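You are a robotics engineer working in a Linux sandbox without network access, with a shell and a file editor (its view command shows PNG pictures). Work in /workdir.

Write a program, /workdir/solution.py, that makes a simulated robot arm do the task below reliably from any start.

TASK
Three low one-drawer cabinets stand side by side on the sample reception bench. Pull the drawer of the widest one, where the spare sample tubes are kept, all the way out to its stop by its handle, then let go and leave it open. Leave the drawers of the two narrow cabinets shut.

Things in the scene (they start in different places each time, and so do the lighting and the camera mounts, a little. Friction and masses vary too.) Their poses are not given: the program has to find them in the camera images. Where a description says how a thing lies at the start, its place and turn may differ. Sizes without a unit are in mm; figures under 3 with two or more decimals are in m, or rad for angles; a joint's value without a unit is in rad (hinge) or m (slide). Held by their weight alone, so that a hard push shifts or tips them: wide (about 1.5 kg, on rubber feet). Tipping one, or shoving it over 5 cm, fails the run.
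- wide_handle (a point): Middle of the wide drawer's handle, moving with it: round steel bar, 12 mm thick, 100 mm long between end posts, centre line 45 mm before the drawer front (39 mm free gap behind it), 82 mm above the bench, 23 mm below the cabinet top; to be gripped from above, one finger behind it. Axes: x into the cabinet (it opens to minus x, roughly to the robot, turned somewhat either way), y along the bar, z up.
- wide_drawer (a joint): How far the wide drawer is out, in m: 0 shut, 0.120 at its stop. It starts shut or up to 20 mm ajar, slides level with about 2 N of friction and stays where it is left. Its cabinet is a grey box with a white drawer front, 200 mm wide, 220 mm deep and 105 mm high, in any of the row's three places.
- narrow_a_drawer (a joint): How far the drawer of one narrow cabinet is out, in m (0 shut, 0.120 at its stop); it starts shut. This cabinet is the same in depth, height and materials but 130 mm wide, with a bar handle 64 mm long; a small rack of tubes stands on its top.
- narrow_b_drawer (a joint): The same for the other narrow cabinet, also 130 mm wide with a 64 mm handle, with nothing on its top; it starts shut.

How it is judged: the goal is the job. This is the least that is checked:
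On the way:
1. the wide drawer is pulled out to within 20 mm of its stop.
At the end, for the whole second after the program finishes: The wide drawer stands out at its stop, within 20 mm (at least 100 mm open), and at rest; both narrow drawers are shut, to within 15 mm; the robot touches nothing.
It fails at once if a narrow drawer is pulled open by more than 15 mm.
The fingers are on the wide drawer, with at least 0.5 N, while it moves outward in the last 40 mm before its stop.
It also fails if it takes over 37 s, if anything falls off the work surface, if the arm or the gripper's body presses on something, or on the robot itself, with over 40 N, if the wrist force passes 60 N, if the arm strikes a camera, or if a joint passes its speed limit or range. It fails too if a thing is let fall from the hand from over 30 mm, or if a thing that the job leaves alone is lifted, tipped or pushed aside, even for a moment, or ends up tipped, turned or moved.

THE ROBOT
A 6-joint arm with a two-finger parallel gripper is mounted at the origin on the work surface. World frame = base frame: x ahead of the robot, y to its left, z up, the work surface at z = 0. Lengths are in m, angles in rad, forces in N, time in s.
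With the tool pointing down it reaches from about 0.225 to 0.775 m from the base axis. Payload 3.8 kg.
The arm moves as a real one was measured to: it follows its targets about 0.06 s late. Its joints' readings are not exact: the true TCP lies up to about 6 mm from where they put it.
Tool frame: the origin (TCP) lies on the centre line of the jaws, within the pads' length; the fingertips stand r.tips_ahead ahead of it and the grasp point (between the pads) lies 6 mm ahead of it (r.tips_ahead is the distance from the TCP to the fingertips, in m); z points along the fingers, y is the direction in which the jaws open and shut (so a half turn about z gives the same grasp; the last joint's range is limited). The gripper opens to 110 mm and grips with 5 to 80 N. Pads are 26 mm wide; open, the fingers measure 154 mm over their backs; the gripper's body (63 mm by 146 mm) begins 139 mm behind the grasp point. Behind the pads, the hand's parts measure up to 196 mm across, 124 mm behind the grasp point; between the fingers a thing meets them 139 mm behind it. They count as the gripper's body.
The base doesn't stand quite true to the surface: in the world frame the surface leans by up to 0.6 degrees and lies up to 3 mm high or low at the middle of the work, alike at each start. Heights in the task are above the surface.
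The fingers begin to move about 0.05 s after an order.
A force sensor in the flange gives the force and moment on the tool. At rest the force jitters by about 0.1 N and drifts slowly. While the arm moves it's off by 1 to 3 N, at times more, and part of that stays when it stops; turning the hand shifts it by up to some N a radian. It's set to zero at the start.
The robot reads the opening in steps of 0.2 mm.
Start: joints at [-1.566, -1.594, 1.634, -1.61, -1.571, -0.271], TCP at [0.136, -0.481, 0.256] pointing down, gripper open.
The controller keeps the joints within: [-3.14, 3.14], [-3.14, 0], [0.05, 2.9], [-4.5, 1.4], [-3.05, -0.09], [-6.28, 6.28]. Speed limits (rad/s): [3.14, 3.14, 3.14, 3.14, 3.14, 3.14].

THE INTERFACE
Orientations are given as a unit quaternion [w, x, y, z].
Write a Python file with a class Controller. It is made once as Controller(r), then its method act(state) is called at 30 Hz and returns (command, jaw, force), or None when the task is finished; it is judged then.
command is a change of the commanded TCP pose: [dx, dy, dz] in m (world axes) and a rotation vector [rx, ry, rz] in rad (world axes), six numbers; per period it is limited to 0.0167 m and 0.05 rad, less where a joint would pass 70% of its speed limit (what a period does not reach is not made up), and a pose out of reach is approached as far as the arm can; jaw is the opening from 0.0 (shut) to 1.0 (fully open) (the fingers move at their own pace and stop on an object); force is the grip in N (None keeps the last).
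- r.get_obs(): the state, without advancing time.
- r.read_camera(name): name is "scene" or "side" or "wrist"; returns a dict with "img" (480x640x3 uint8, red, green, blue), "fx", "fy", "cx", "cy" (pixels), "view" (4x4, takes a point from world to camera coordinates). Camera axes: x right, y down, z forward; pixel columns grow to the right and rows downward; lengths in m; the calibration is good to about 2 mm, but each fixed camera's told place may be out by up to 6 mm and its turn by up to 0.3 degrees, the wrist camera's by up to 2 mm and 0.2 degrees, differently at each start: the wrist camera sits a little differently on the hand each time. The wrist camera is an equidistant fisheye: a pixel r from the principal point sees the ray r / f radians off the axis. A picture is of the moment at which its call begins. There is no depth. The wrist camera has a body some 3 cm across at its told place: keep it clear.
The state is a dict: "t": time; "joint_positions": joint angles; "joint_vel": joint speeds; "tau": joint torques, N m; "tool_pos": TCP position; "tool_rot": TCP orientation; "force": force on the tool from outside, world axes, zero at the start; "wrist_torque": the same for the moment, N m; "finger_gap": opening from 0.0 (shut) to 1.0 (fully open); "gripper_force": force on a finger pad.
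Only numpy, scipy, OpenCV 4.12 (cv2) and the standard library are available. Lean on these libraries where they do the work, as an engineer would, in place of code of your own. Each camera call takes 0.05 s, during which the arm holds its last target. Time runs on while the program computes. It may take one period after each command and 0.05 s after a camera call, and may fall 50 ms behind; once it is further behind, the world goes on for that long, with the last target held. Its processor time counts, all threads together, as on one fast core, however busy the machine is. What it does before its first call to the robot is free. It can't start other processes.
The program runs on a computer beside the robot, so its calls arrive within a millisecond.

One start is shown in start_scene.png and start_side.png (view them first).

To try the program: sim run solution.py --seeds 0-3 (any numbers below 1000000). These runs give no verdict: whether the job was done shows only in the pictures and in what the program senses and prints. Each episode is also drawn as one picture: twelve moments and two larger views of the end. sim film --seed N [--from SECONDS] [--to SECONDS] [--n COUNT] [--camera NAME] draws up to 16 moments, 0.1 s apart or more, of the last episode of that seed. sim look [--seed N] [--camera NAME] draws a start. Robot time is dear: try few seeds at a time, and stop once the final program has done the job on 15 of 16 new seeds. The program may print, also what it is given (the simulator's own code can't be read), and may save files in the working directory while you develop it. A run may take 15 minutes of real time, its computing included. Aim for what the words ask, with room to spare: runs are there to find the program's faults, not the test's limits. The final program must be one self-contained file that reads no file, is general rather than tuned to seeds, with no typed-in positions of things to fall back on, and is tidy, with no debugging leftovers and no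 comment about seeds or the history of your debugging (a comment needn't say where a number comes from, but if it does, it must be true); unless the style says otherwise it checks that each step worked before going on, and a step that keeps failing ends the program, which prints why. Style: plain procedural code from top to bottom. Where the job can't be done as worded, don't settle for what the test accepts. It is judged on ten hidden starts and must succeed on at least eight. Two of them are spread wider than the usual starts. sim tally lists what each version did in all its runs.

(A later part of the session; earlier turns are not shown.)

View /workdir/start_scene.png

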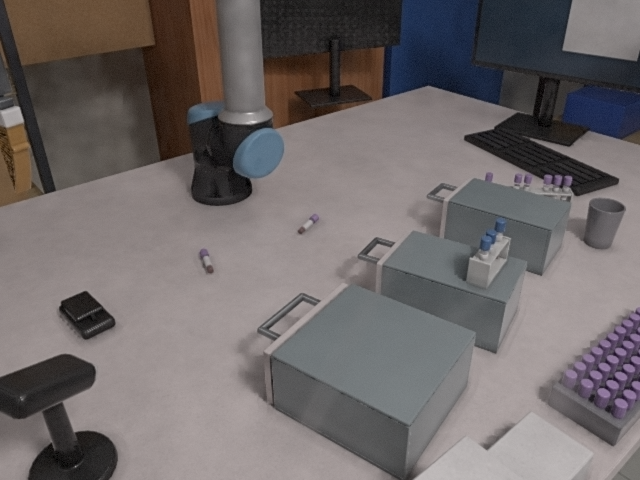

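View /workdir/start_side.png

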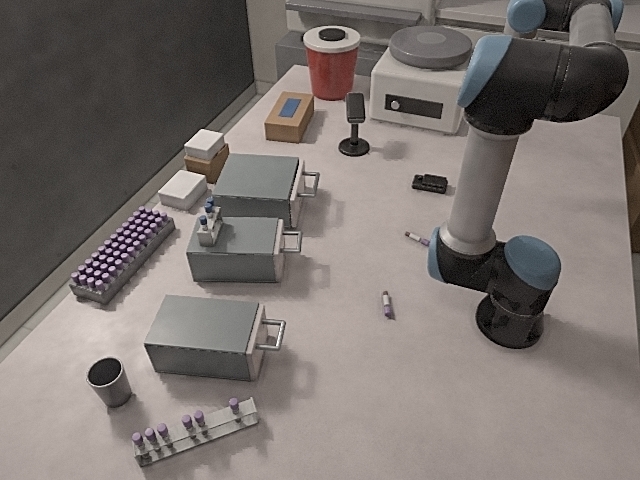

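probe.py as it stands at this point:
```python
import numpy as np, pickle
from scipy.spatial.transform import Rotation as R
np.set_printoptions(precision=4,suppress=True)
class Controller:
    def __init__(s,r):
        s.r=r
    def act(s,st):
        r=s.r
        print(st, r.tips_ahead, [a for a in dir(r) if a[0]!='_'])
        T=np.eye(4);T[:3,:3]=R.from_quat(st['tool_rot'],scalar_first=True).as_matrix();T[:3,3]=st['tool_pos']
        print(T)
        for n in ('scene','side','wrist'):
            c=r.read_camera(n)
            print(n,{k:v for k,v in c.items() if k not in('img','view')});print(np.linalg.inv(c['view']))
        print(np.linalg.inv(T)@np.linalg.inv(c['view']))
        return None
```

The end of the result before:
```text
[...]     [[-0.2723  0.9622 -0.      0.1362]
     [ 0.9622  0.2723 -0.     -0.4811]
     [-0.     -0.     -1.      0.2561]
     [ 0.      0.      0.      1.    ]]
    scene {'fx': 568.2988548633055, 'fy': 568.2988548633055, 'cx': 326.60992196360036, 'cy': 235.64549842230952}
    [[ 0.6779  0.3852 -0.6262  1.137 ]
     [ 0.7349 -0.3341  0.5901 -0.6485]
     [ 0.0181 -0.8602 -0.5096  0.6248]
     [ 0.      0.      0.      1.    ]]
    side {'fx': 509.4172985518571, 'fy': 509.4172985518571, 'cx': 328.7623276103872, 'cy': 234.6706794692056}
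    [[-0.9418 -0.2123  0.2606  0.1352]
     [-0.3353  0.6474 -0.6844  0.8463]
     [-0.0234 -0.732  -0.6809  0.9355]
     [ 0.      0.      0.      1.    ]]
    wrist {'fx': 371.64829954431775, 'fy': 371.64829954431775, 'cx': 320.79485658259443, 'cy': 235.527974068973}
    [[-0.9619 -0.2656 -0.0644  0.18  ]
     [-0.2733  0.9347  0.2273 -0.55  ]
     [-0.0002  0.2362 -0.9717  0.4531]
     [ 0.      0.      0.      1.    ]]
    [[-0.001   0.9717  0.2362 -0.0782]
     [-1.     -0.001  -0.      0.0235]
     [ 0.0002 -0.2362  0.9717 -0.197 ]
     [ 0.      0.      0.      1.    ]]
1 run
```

```bash
cd /workdir; cat > probe.py <<'E'
import numpy as np, pickle
class Controller:
    def __init__(s,r):
        s.r=r
    def act(s,st):
        d={n:s.r.read_camera(n) for n in ('scene','side')}
        name='data/f_%d.pkl'%int(d['scene']['img'].sum())
        pickle.dump(d,open(name,'wb'));print(name)
        return None
E
sim run probe.py --seeds 0-19 > log0; python3 - <<'E'
import re,os
t=open('log0').read()
for s,n in re.findall(r'seed (\d+):.*?(data/f_\d+.pkl)',t,re.S): os.rename(n,f'data/fixed_{s}.pkl')
E
ls data
cat > rect.py <<'E'
import numpy as np,cv2,pickle
def project(c,P):
    q=P@c['view'][:3,:3].T+c['view'][:3,3]
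    return np.stack([c['fx']*q[...,0]/q[...,2]+c['cx'],c['fy']*q[...,1]/q[...,2]+c['cy']],-1)
X,Y=np.meshgrid(np.arange(.25,.95,.002),np.arange(-.55,.55,.002))
P=np.stack([X,Y,X*0+.105],-1)
rows=[]
for s in range(6):
    d=pickle.load(open(f'data/fixed_{s}.pkl','rb'))
    rows.append(np.vstack([cv2.remap(c['img'][...,::-1],project(c,P).astype('f4'),None,cv2.INTER_LINEAR) for c in d.values()]))
cv2.imwrite('m.png',np.hstack(rows))
E
python3 rect.py
```

View /workdir/m.png

```text
fixed_0.pkl
fixed_1.pkl
fixed_10.pkl
fixed_11.pkl
fixed_12.pkl
fixed_13.pkl
fixed_14.pkl
fixed_15.pkl
fixed_16.pkl
fixed_17.pkl
fixed_18.pkl
fixed_19.pkl
fixed_2.pkl
fixed_3.pkl
fixed_4.pkl
fixed_5.pkl
fixed_6.pkl
fixed_7.pkl
fixed_8.pkl
fixed_9.pkl
```

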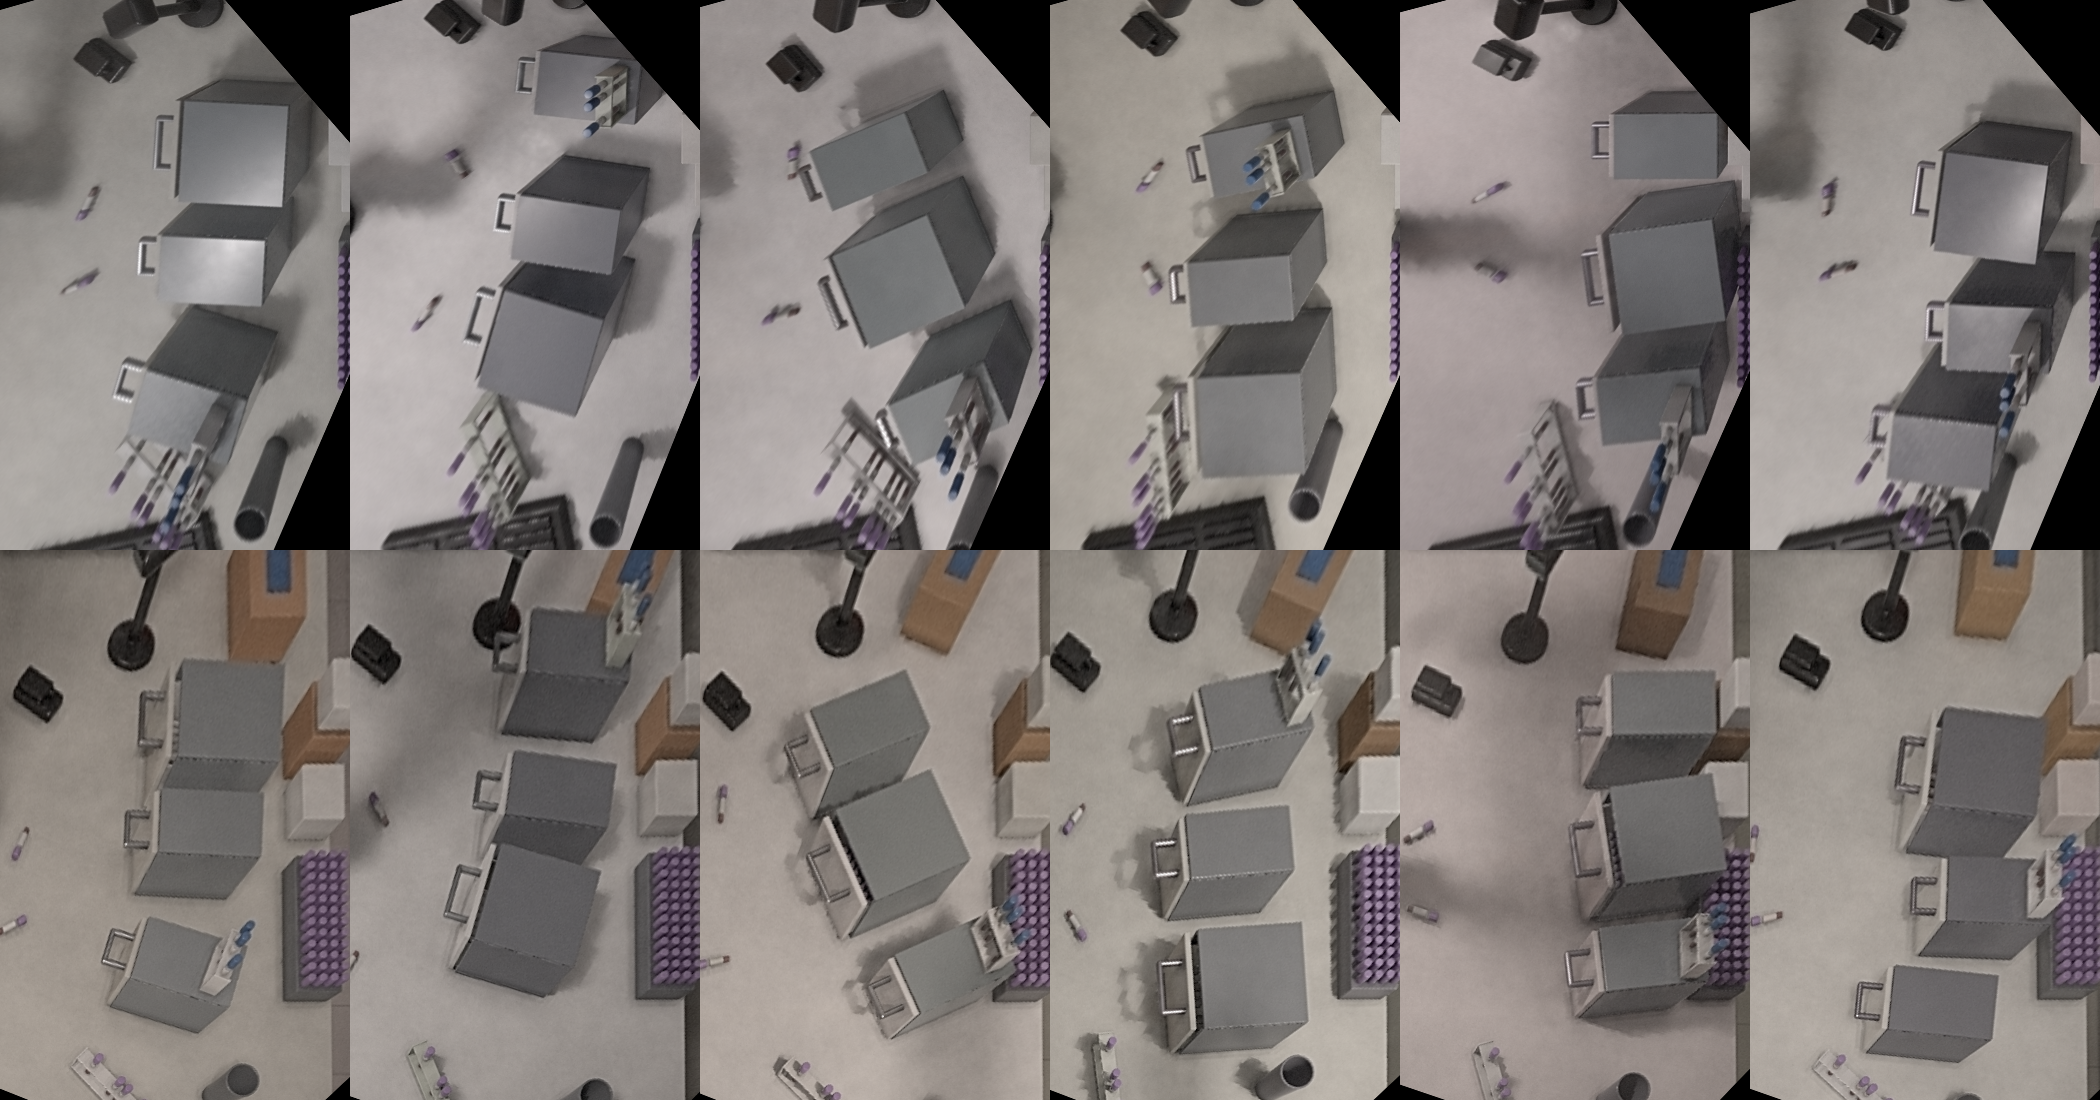

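```bash
cd /workdir; cat > det.py <<'E'
import numpy as np,cv2,pickle,time
from rectlib import *
ims=[]
for s in range(20):
    d=pickle.load(open(f'data/fixed_{s}.pkl','rb'))
    t=time.process_time()
    c=find_tops(list(d.values()))
    print(s,round(time.process_time()-t,2),[np.round(x,3).tolist() for x in c])
    im=d['side']['img'][...,::-1].copy()
    sc,x,y,a=c[0]
    P=to_world((x,y,a),np.array([[0,-.1,.105],[0,.1,.105],[DEPTH,.1,.105],[DEPTH,-.1,.105]]))
    cv2.polylines(im,[project(d['side'],P).round().astype('i4')],True,(0,0,255))
    ims.append(im[80:440,40:440])
cv2.imwrite('m.png',np.vstack([np.hstack(ims[i:i+5]) for i in range(0,20,5)]))
E
cat > rectlib.py <<'E'
import numpy as np,cv2
cv2.setNumThreads(1)
TOP=.105;DEPTH=.216;WIDTH=.2
def project(c,P):
    q=P@c['view'][:3,:3].T+c['view'][:3,3]
    if c.get('fisheye'):
        rho=np.hypot(q[...,0],q[...,1])+1e-12
        k=np.arctan2(rho,q[...,2])/rho
    else: k=1/q[...,2]
    return np.stack([c['fx']*q[...,0]*k+c['cx'],c['fy']*q[...,1]*k+c['cy']],-1)
def to_world(pose,P):
    x,y,a=pose;c,s=np.cos(a),np.sin(a)
    return P@np.array([[c,s,0],[-s,c,0],[0,0,1]])+[x,y,0]
def find_tops(cams):
    cell=.003;n=201
    g=np.arange(-n,n+1)*cell
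    U,V=np.meshgrid(g,g)
    centre=(.62,0)
    P=np.stack([U+centre[0],V+centre[1],U*0+TOP],-1)
    plans=[cv2.remap(np.log(cv2.cvtColor(c['img'],cv2.COLOR_RGB2GRAY).astype('f4')+10),project(c,P).astype('f4'),None,cv2.INTER_LINEAR,borderMode=cv2.BORDER_REPLICATE) for c in cams]
    d,w=round(DEPTH/cell/2),round(WIDTH/cell/2)
    out=[]
    for a in np.radians(np.arange(-50,51,2)):
        M=cv2.getRotationMatrix2D((n,n),np.degrees(a),1)
        tot=0
        for p in plans:
            im=cv2.warpAffine(p,M,p.shape,borderMode=cv2.BORDER_REPLICATE)
            gx=cv2.Sobel(im,-1,1,0,scale=.25);gy=cv2.Sobel(im,-1,0,1,scale=.25)
            ex=np.abs(cv2.blur(gx,(1,11)));ey=np.abs(cv2.blur(gy,(11,1)))
            ex=np.clip((ex-cv2.blur(np.abs(gy),(1,11)))/.08,0,1);ey=np.clip((ey-cv2.blur(np.abs(gx),(11,1)))/.08,0,1)
            ex=cv2.dilate(cv2.blur(ex,(1,2*w-5)),np.ones((1,3)))+.05;ey=cv2.dilate(cv2.blur(ey,(2*d-5,1)),np.ones((3,1)))+.05
            sc=(np.roll(ex,d,1)*np.roll(ex,-d,1)*np.roll(ey,w,0)*np.roll(ey,-w,0))**.25
            busy=cv2.blur(np.clip((np.hypot(gx,gy)-.03)/.08,0,1),(2*d-9,2*w-9))
            tot=tot+cv2.dilate(sc-2*busy,np.ones((5,5)))/len(plans)
        tot=cv2.blur(tot,(3,3))
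        for k in range(3):
            _,sc,_,(i,j)=cv2.minMaxLoc(tot)
            cv2.circle(tot,(i,j),25,-1,-1)
            x,y,_=to_world((*centre,a),np.array([g[i]-DEPTH/2,g[j],0]))
            out.append((sc,x,y,a))
    out.sort(reverse=True)
    best=[]
    for o in out:
        if all(np.hypot(o[1]-b[1],o[2]-b[2])>.08 for b in best): best.append(o)
    return best[:3]
E
python3 det.py
```

View /workdir/m.png

```text
0 0.52 [[0.941, 0.604, -0.245, 0.07], [0.644, 0.566, -0.049, 0.07], [0.24, 0.56, 0.036, 0.0]]
1 0.38 [[0.935, 0.522, 0.125, 0.279], [0.562, 0.564, -0.062, 0.175], [0.221, 1.197, -0.51, 0.175]]
2 0.36 [[1.006, 0.552, 0.06, -0.419], [0.601, 0.495, -0.149, -0.349], [0.316, 0.584, -0.048, 0.873]]
3 0.36 [[1.019, 0.542, 0.306, -0.07], [0.414, 0.522, 0.077, -0.105], [0.236, 0.521, -0.006, -0.035]]
4 0.36 [[1.024, 0.674, 0.02, -0.14], [0.274, 0.668, -0.272, -0.035], [0.247, -0.137, -0.275, -0.14]]
5 0.38 [[0.929, 0.62, -0.142, 0.105], [0.428, 0.518, 0.366, 0.105], [0.267, 0.389, -0.279, 0.0]]
6 0.38 [[1.015, 0.656, -0.271, -0.035], [0.546, 0.68, 0.287, 0.105], [0.217, 0.743, 0.529, -0.244]]
7 0.38 [[0.929, 0.659, -0.335, 0.035], [0.454, 0.612, -0.106, 0.07], [0.31, 0.605, -0.021, 0.0]]
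8 0.37 [[0.981, 0.526, -0.018, -0.035], [0.487, 0.602, 0.189, -0.175], [0.27, 0.222, -0.493, 0.419]]
9 0.37 [[0.903, 0.463, -0.167, -0.175], [0.383, 0.596, 0.05, -0.419], [0.314, 0.901, -0.648, -0.14]]
10 0.38 [[1.003, 0.537, -0.104, -0.349], [0.525, 0.62, 0.066, -0.279], [0.248, 0.197, -0.441, 0.0]]
11 0.36 [[0.996, 0.494, 0.084, -0.07], [0.405, 0.464, 0.37, 0.105], [0.284, 0.213, -0.469, -0.035]]
12 0.38 [[0.917, 0.604, -0.331, -0.14], [0.44, 0.554, -0.12, 0.0], [0.294, 0.55, -0.04, -0.035]]
13 0.37 [[0.924, 0.632, -0.28, -0.14], [0.457, 0.644, -0.092, 0.07], [0.331, 0.641, -0.011, 0.035]]
14 0.37 [[0.865, 0.59, 0.356, 0.035], [0.381, 0.591, 0.138, -0.209], [0.261, 0.755, 0.589, -0.349]]
15 0.37 [[0.994, 0.603, -0.008, -0.244], [0.547, 0.612, 0.225, 0.035], [0.344, 0.616, 0.144, 0.07]]
16 0.36 [[0.998, 0.551, -0.264, 0.035], [0.416, 0.584, -0.066, 0.14], [0.297, 0.921, -0.497, -0.035]]
17 0.37 [[0.987, 0.67, 0.067, -0.035], [0.48, 0.61, 0.363, 0.035], [0.226, -0.12, -0.241, -0.14]]
18 0.37 [[0.891, 0.633, 0.028, -0.14], [0.394, 0.684, 0.29, 0.07], [0.229, 0.721, 0.526, -0.105]]
19 0.36 [[0.962, 0.422, 0.263, 0.244], [0.464, 0.526, 0.05, 0.419], [0.268, 0.221, -0.448, 0.279]]
```

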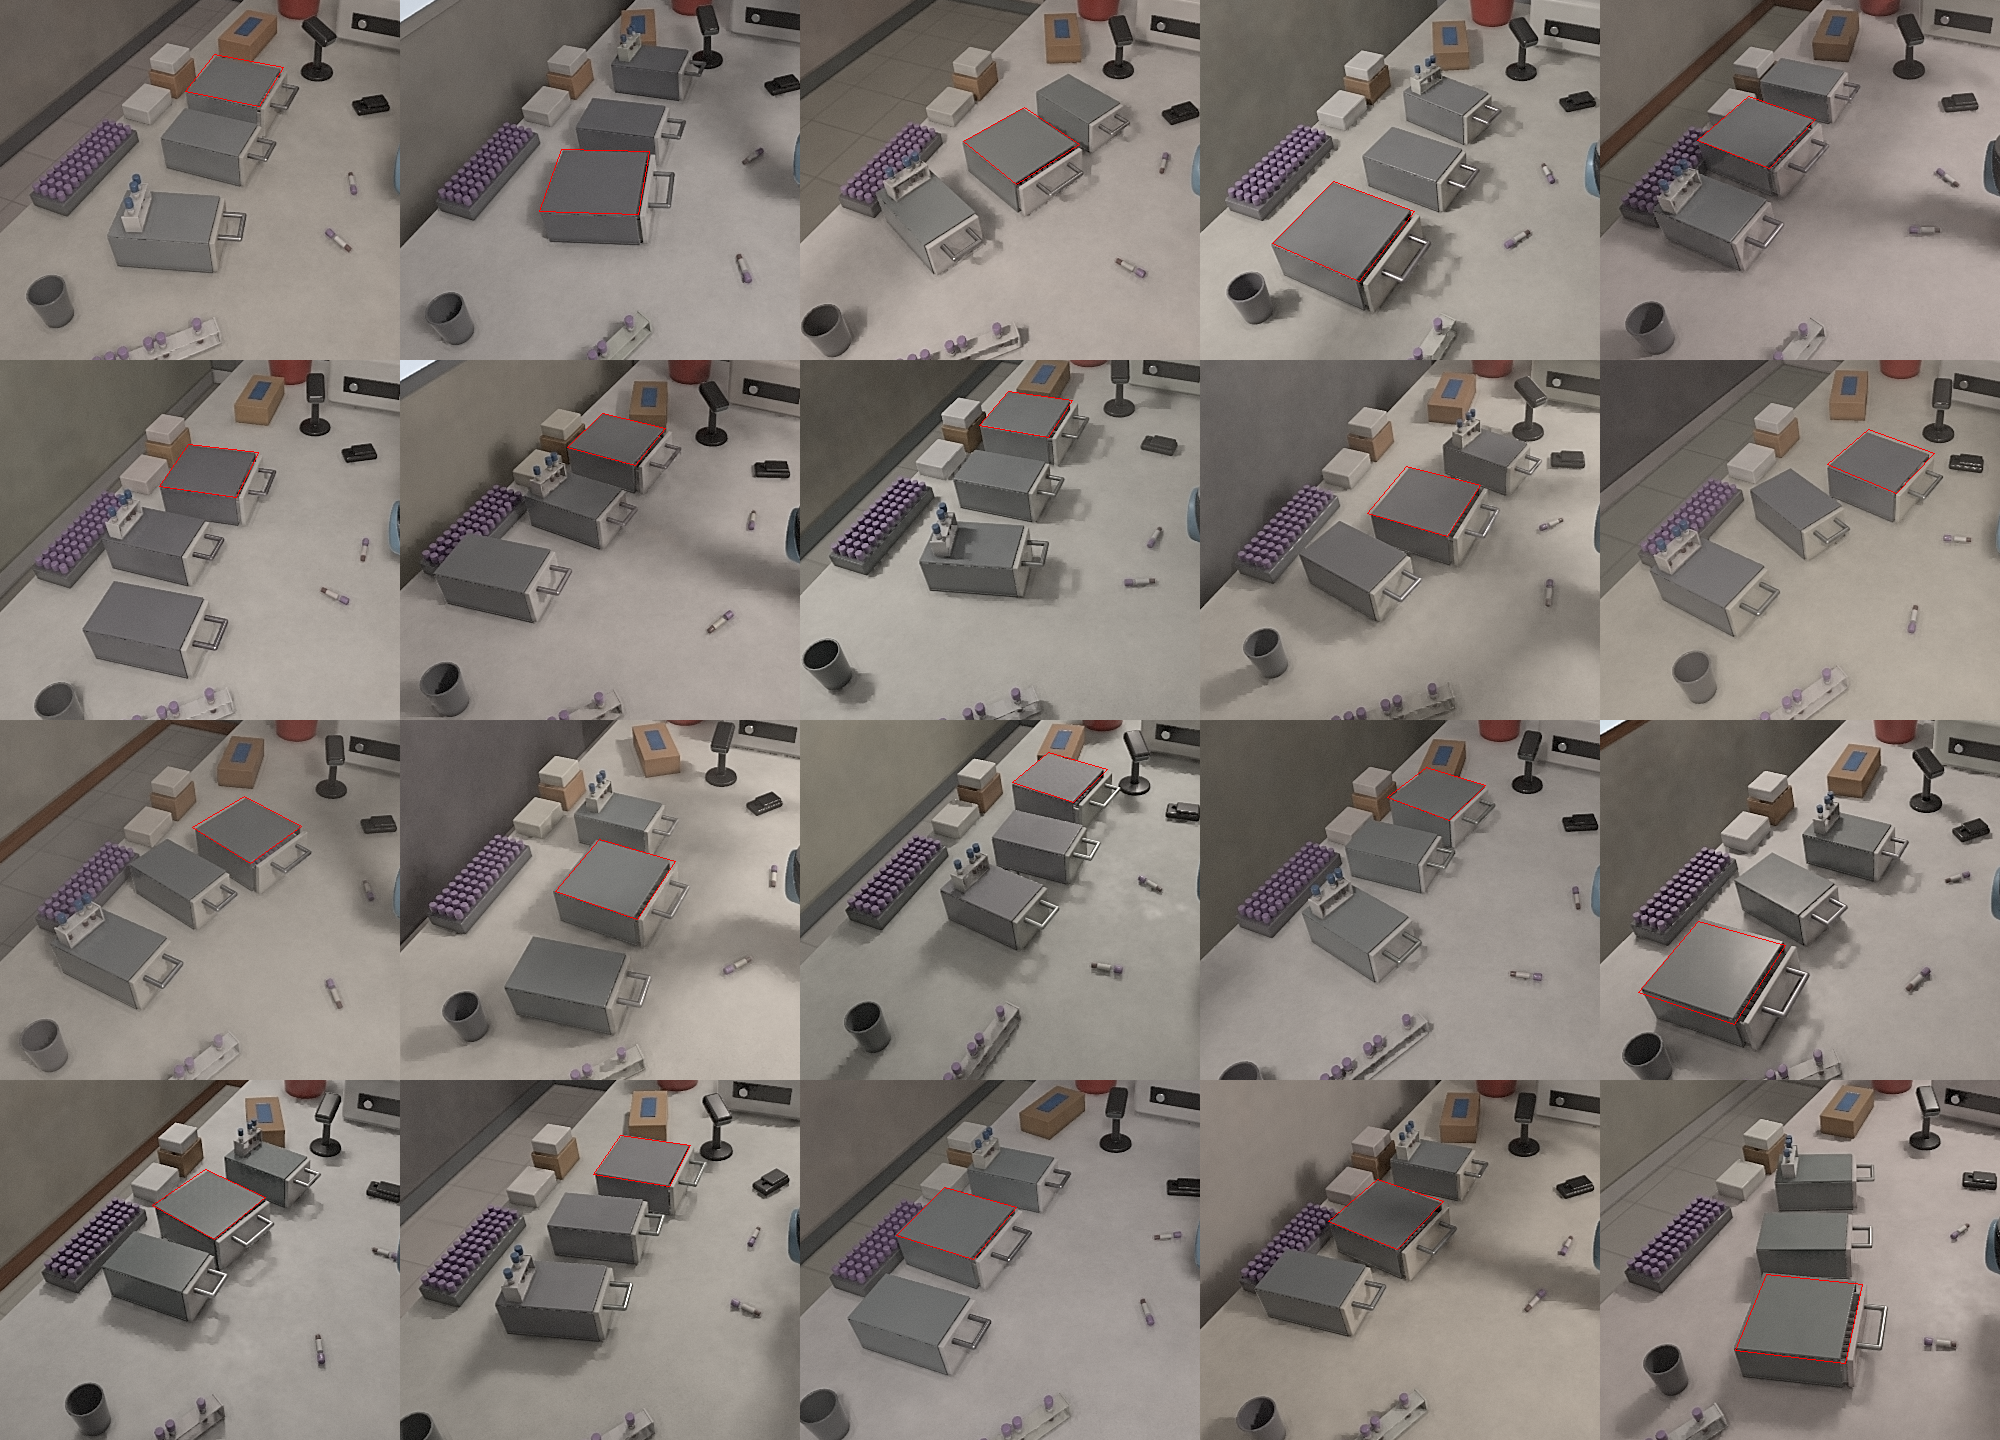

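```bash
cd /workdir; (cat rectlib.py; cat <<'E'
import pickle
from scipy.spatial.transform import Rotation as R
def grip_rot(a):
    c,s=np.cos(a),np.sin(a)
    return R.from_matrix(np.array([[-s,c,0],[c,s,0],[0,0,-1]]))
class Controller:
    def __init__(s,r):
        s.r=r;s.g=s.run()
    def act(s,st):
        s.st=st
        return next(s.g,None)
    def move(s,p,rot,jaw,v=.3):
        p0,r0=s.p,s.R; dr=(rot*r0.inv()).as_rotvec()
        n=int(max(np.linalg.norm(p-p0)/v,np.linalg.norm(dr)/1,.3)*1.57*30)
        for k in np.diff(.5-.5*np.cos(np.linspace(0,np.pi,n+1))):
            yield np.r_[(p-p0)*k,dr*k],jaw,20
        s.p,s.R=p,rot
        for i in range(8): yield np.zeros(6),jaw,20
        print(round(s.st['t'],2),np.round(s.st['tool_pos']-p,4),np.round(s.st['joint_positions'],2),np.round(s.st['force'],2))
    def run(s):
        r=s.r
        s.p=s.st['tool_pos'].copy();s.R=R.from_quat(s.st['tool_rot'],scalar_first=True)
        cams=[r.read_camera(n) for n in('scene','side')]
        sc,*pose=find_tops(cams)[0]
        rot=grip_rot(pose[2]);out=[]
        yield from s.move(s.p+[0.1,0.05,.07],s.R,1)
        for loc,jaw in (([-.04,.08,.28],1),([-.06,.06,.19],1),([-.06,0,.15],1),([-.06,0,.15],.3)):
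            yield from s.move(to_world(pose,np.array(loc)),rot,jaw)
            c=r.read_camera('wrist');c['fisheye']=True;c['st']=s.st;out.append(c)
        name='data/f_%d.pkl'%int(cams[0]['img'].sum())
        pickle.dump((pose,out),open(name,'wb'));print(name)
E
) > probe.py
cat > ren.py <<'E'
import re,os,sys
t=open('log0').read()
for s,n in re.findall(r'seed (\d+):.*?(data/f_\d+.pkl)',t,re.S): os.rename(n,f'data/{sys.argv[1]}_{s}.pkl')
E
sim run probe.py --seeds 6-9 | tee log0; python3 ren.py w
python3 - <<'E'
import pickle,cv2,numpy as np
cv2.imwrite('m.png',np.vstack([np.hstack([c['img'][...,::-1] for c in pickle.load(open(f'data/w_{s}.pkl','rb'))[1]]) for s in range(6,10)]))
E
```

View /workdir/m.png

```text
seed 6: ran (7.77 s, 0.4 s of it while the program computed)
  peaks (forces smoothed over 0.04 s; joint_speed as a share of its limit): {'wrist_N': 2.92, 'joint_speed': 0.28}
  printed:
    1.43 [ 0.  0. -0.] [-1.35 -1.61  1.47 -1.43 -1.57 -0.05] [-0.62 -0.09  0.3 ]
    4.07 [ 0.  0. -0.] [-0.51 -1.23  1.15 -1.49 -1.57  1.1 ] [ 0.54 -0.76 -0.59]
    4.85 [ 0. -0. -0.] [-0.55 -1.26  1.41 -1.73 -1.57  1.06] [ 0.15 -0.66  0.01]
    5.63 [ 0. -0. -0.] [-0.63 -1.19  1.42 -1.81 -1.57  0.97] [ 1.29 -0.52  0.4 ]
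    6.42 [ 0. -0.  0.] [-0.63 -1.19  1.42 -1.81 -1.57  0.97] [ 0.94 -0.67  0.58]
    data/f_93144696.pkl
seed 7: ran (7.62 s, 0.42 s of it while the program computed)
  peaks (forces smoothed over 0.04 s; joint_speed as a share of its limit): {'wrist_N': 2.93, 'joint_speed': 0.28}
  printed:
    1.45 [0. 0. 0.] [-1.35 -1.61  1.47 -1.43 -1.57 -0.05] [-0.01  0.17  0.4 ]
    3.92 [ 0.  0. -0.] [-0.6  -1.18  1.07 -1.47 -1.57  0.94] [-0.57 -1.27 -0.51]
    4.7 [-0. -0. -0.] [-0.64 -1.2   1.33 -1.7  -1.57  0.9 ] [ 0.28 -0.05  0.36]
    5.48 [-0. -0. -0.] [-0.71 -1.11  1.31 -1.77 -1.57  0.83] [ 0.15 -0.34 -0.21]
    6.27 [-0.  0. -0.] [-0.71 -1.11  1.31 -1.77 -1.57  0.83] [ 0.17 -0.42  0.19]
    data/f_100317609.pkl
seed 8: ran (8.32 s, 0.42 s of it while the program computed)
  peaks (forces smoothed over 0.04 s; joint_speed as a share of its limit): {'wrist_N': 2.89, 'joint_speed': 0.29}
  printed:
    1.45 [0. 0. 0.] [-1.35 -1.61  1.47 -1.43 -1.57 -0.05] [ 0.14  0.4  -0.33]
    4.62 [-0.  0. -0.] [-0.15 -1.61  1.59 -1.55 -1.57  1.46] [-1.2   1.57  0.28]
    5.4 [-0. -0. -0.] [-0.19 -1.65  1.85 -1.78 -1.57  1.41] [-1.06  1.14  0.2 ]
    6.18 [-0. -0. -0.] [-0.32 -1.63  1.95 -1.88 -1.57  1.28] [-0.8   0.99  0.04]
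    6.97 [-0.  0. -0.] [-0.32 -1.63  1.95 -1.88 -1.57  1.28] [-0.64  1.08  0.4 ]
    data/f_103027678.pkl
seed 9: ran (7.47 s, 0.37 s of it while the program computed)
  peaks (forces smoothed over 0.04 s; joint_speed as a share of its limit): {'wrist_N': 2.88, 'joint_speed': 0.32}
  printed:
    1.4 [ 0. -0.  0.] [-1.35 -1.61  1.47 -1.43 -1.57 -0.05] [-0.91 -0.06 -0.54]
    3.77 [-0. -0. -0.] [-0.49 -1.73  1.7  -1.54 -1.57  1.25] [-0.45 -1.48 -0.18]
    4.55 [-0. -0.  0.] [-0.55 -1.76  1.95 -1.76 -1.57  1.19] [-0.94 -0.71  0.19]
    5.33 [-0. -0. -0.] [-0.69 -1.72  2.02 -1.87 -1.57  1.06] [-0.93 -1.07 -0.28]
    6.12 [-0. -0.  0.] [-0.69 -1.72  2.02 -1.87 -1.57  1.06] [-1.03 -1.33 -0.63]
    data/f_102910881.pkl
seed 6 drawn, picture: /workdir/pics/film_25_6.png
seed 7 drawn, picture: /workdir/pics/film_25_7.png
seed 8 drawn, picture: /workdir/pics/film_25_8.png
seed 9 drawn, picture: /workdir/pics/film_25_9.png
4 run
```

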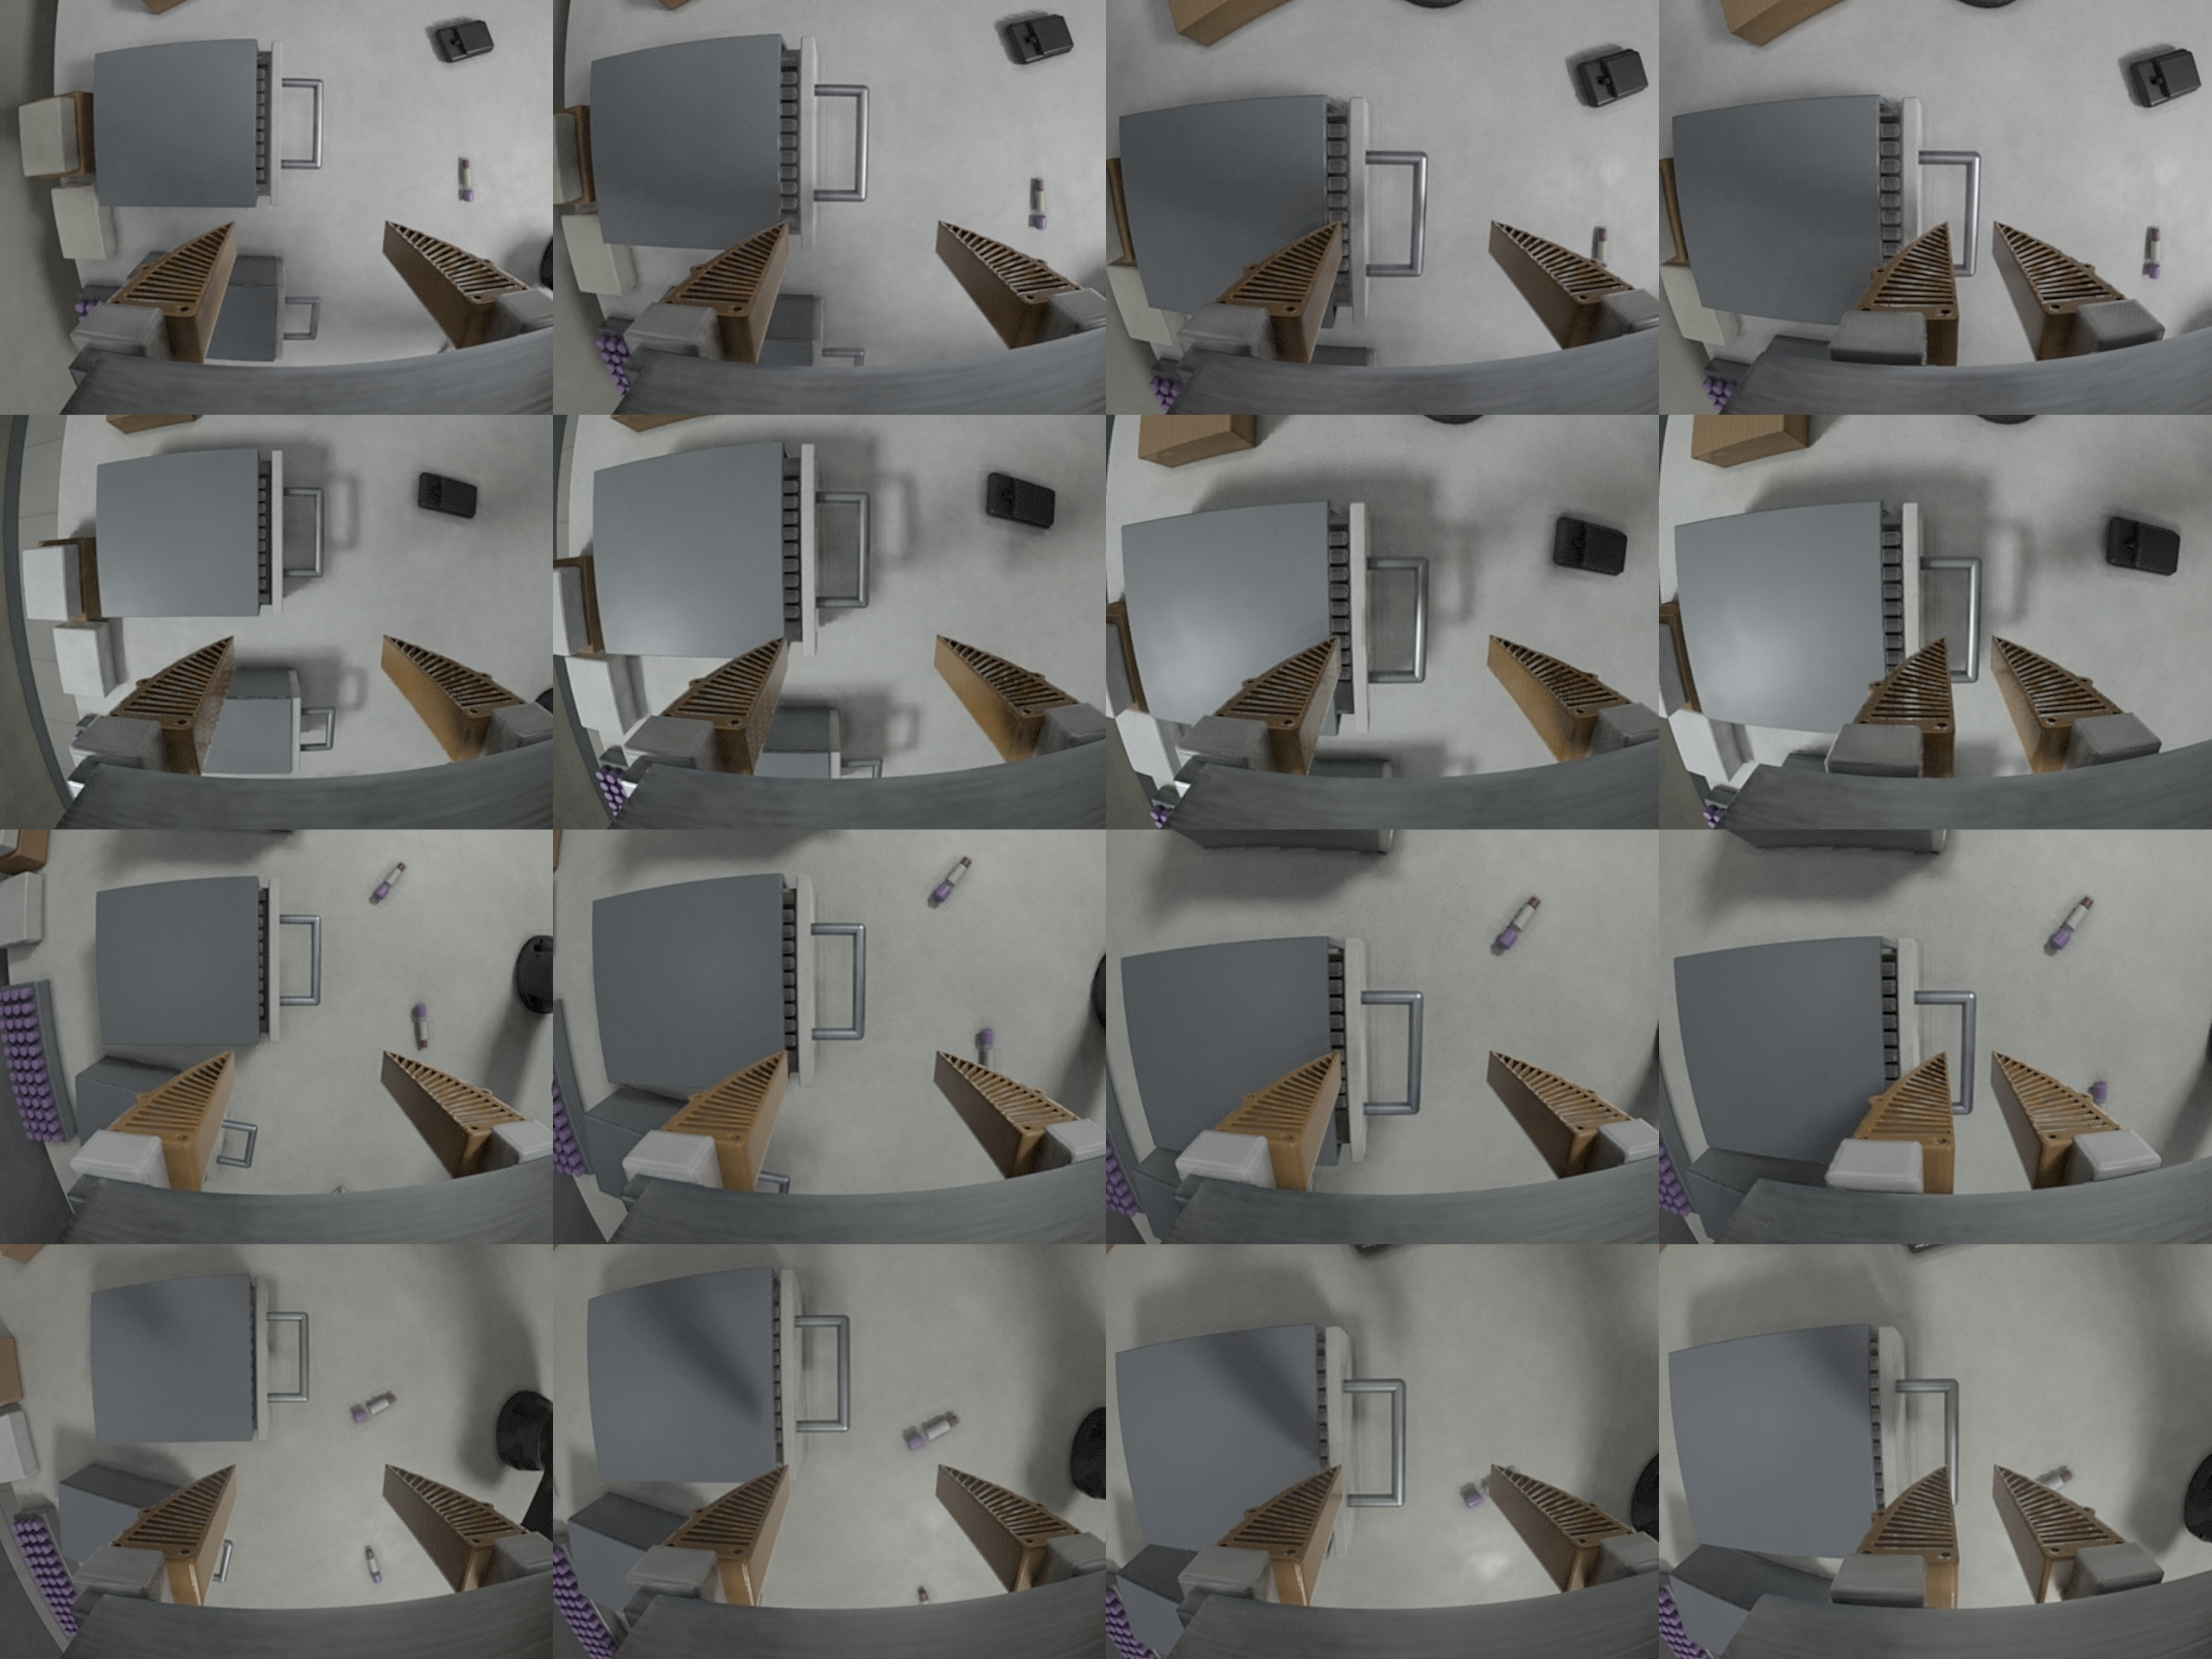

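```bash
cd /workdir; python3 - <<'E'
import pickle,cv2,numpy as np
from rectlib import *
rows=[]
for s in range(6,10):
    pose,cs=pickle.load(open(f'data/w_{s}.pkl','rb'))
    row=[]
    for c,z,x1 in ((cs[0],.105,.25),(cs[1],.105,.25),(cs[1],.082,.05),(cs[2],.082,.05)):
        U,V=np.meshgrid(np.arange(-.12,x1,.0005),np.arange(-.12,.12,.0005))
        im=cv2.remap(c['img'][...,::-1],project(c,to_world(pose,np.stack([U,V,U*0+z],-1))).astype('f4'),None,cv2.INTER_CUBIC)
        im=cv2.convertScaleAbs(im,alpha=1.4)
        im[:8,::20]=(0,0,255);im[::20,:8]=(0,0,255);im[:20,240]=(0,255,0)
        row.append(im)
    rows.append(np.hstack(row))
cv2.imwrite('m.png',np.vstack(rows))
E
```

View /workdir/m.png

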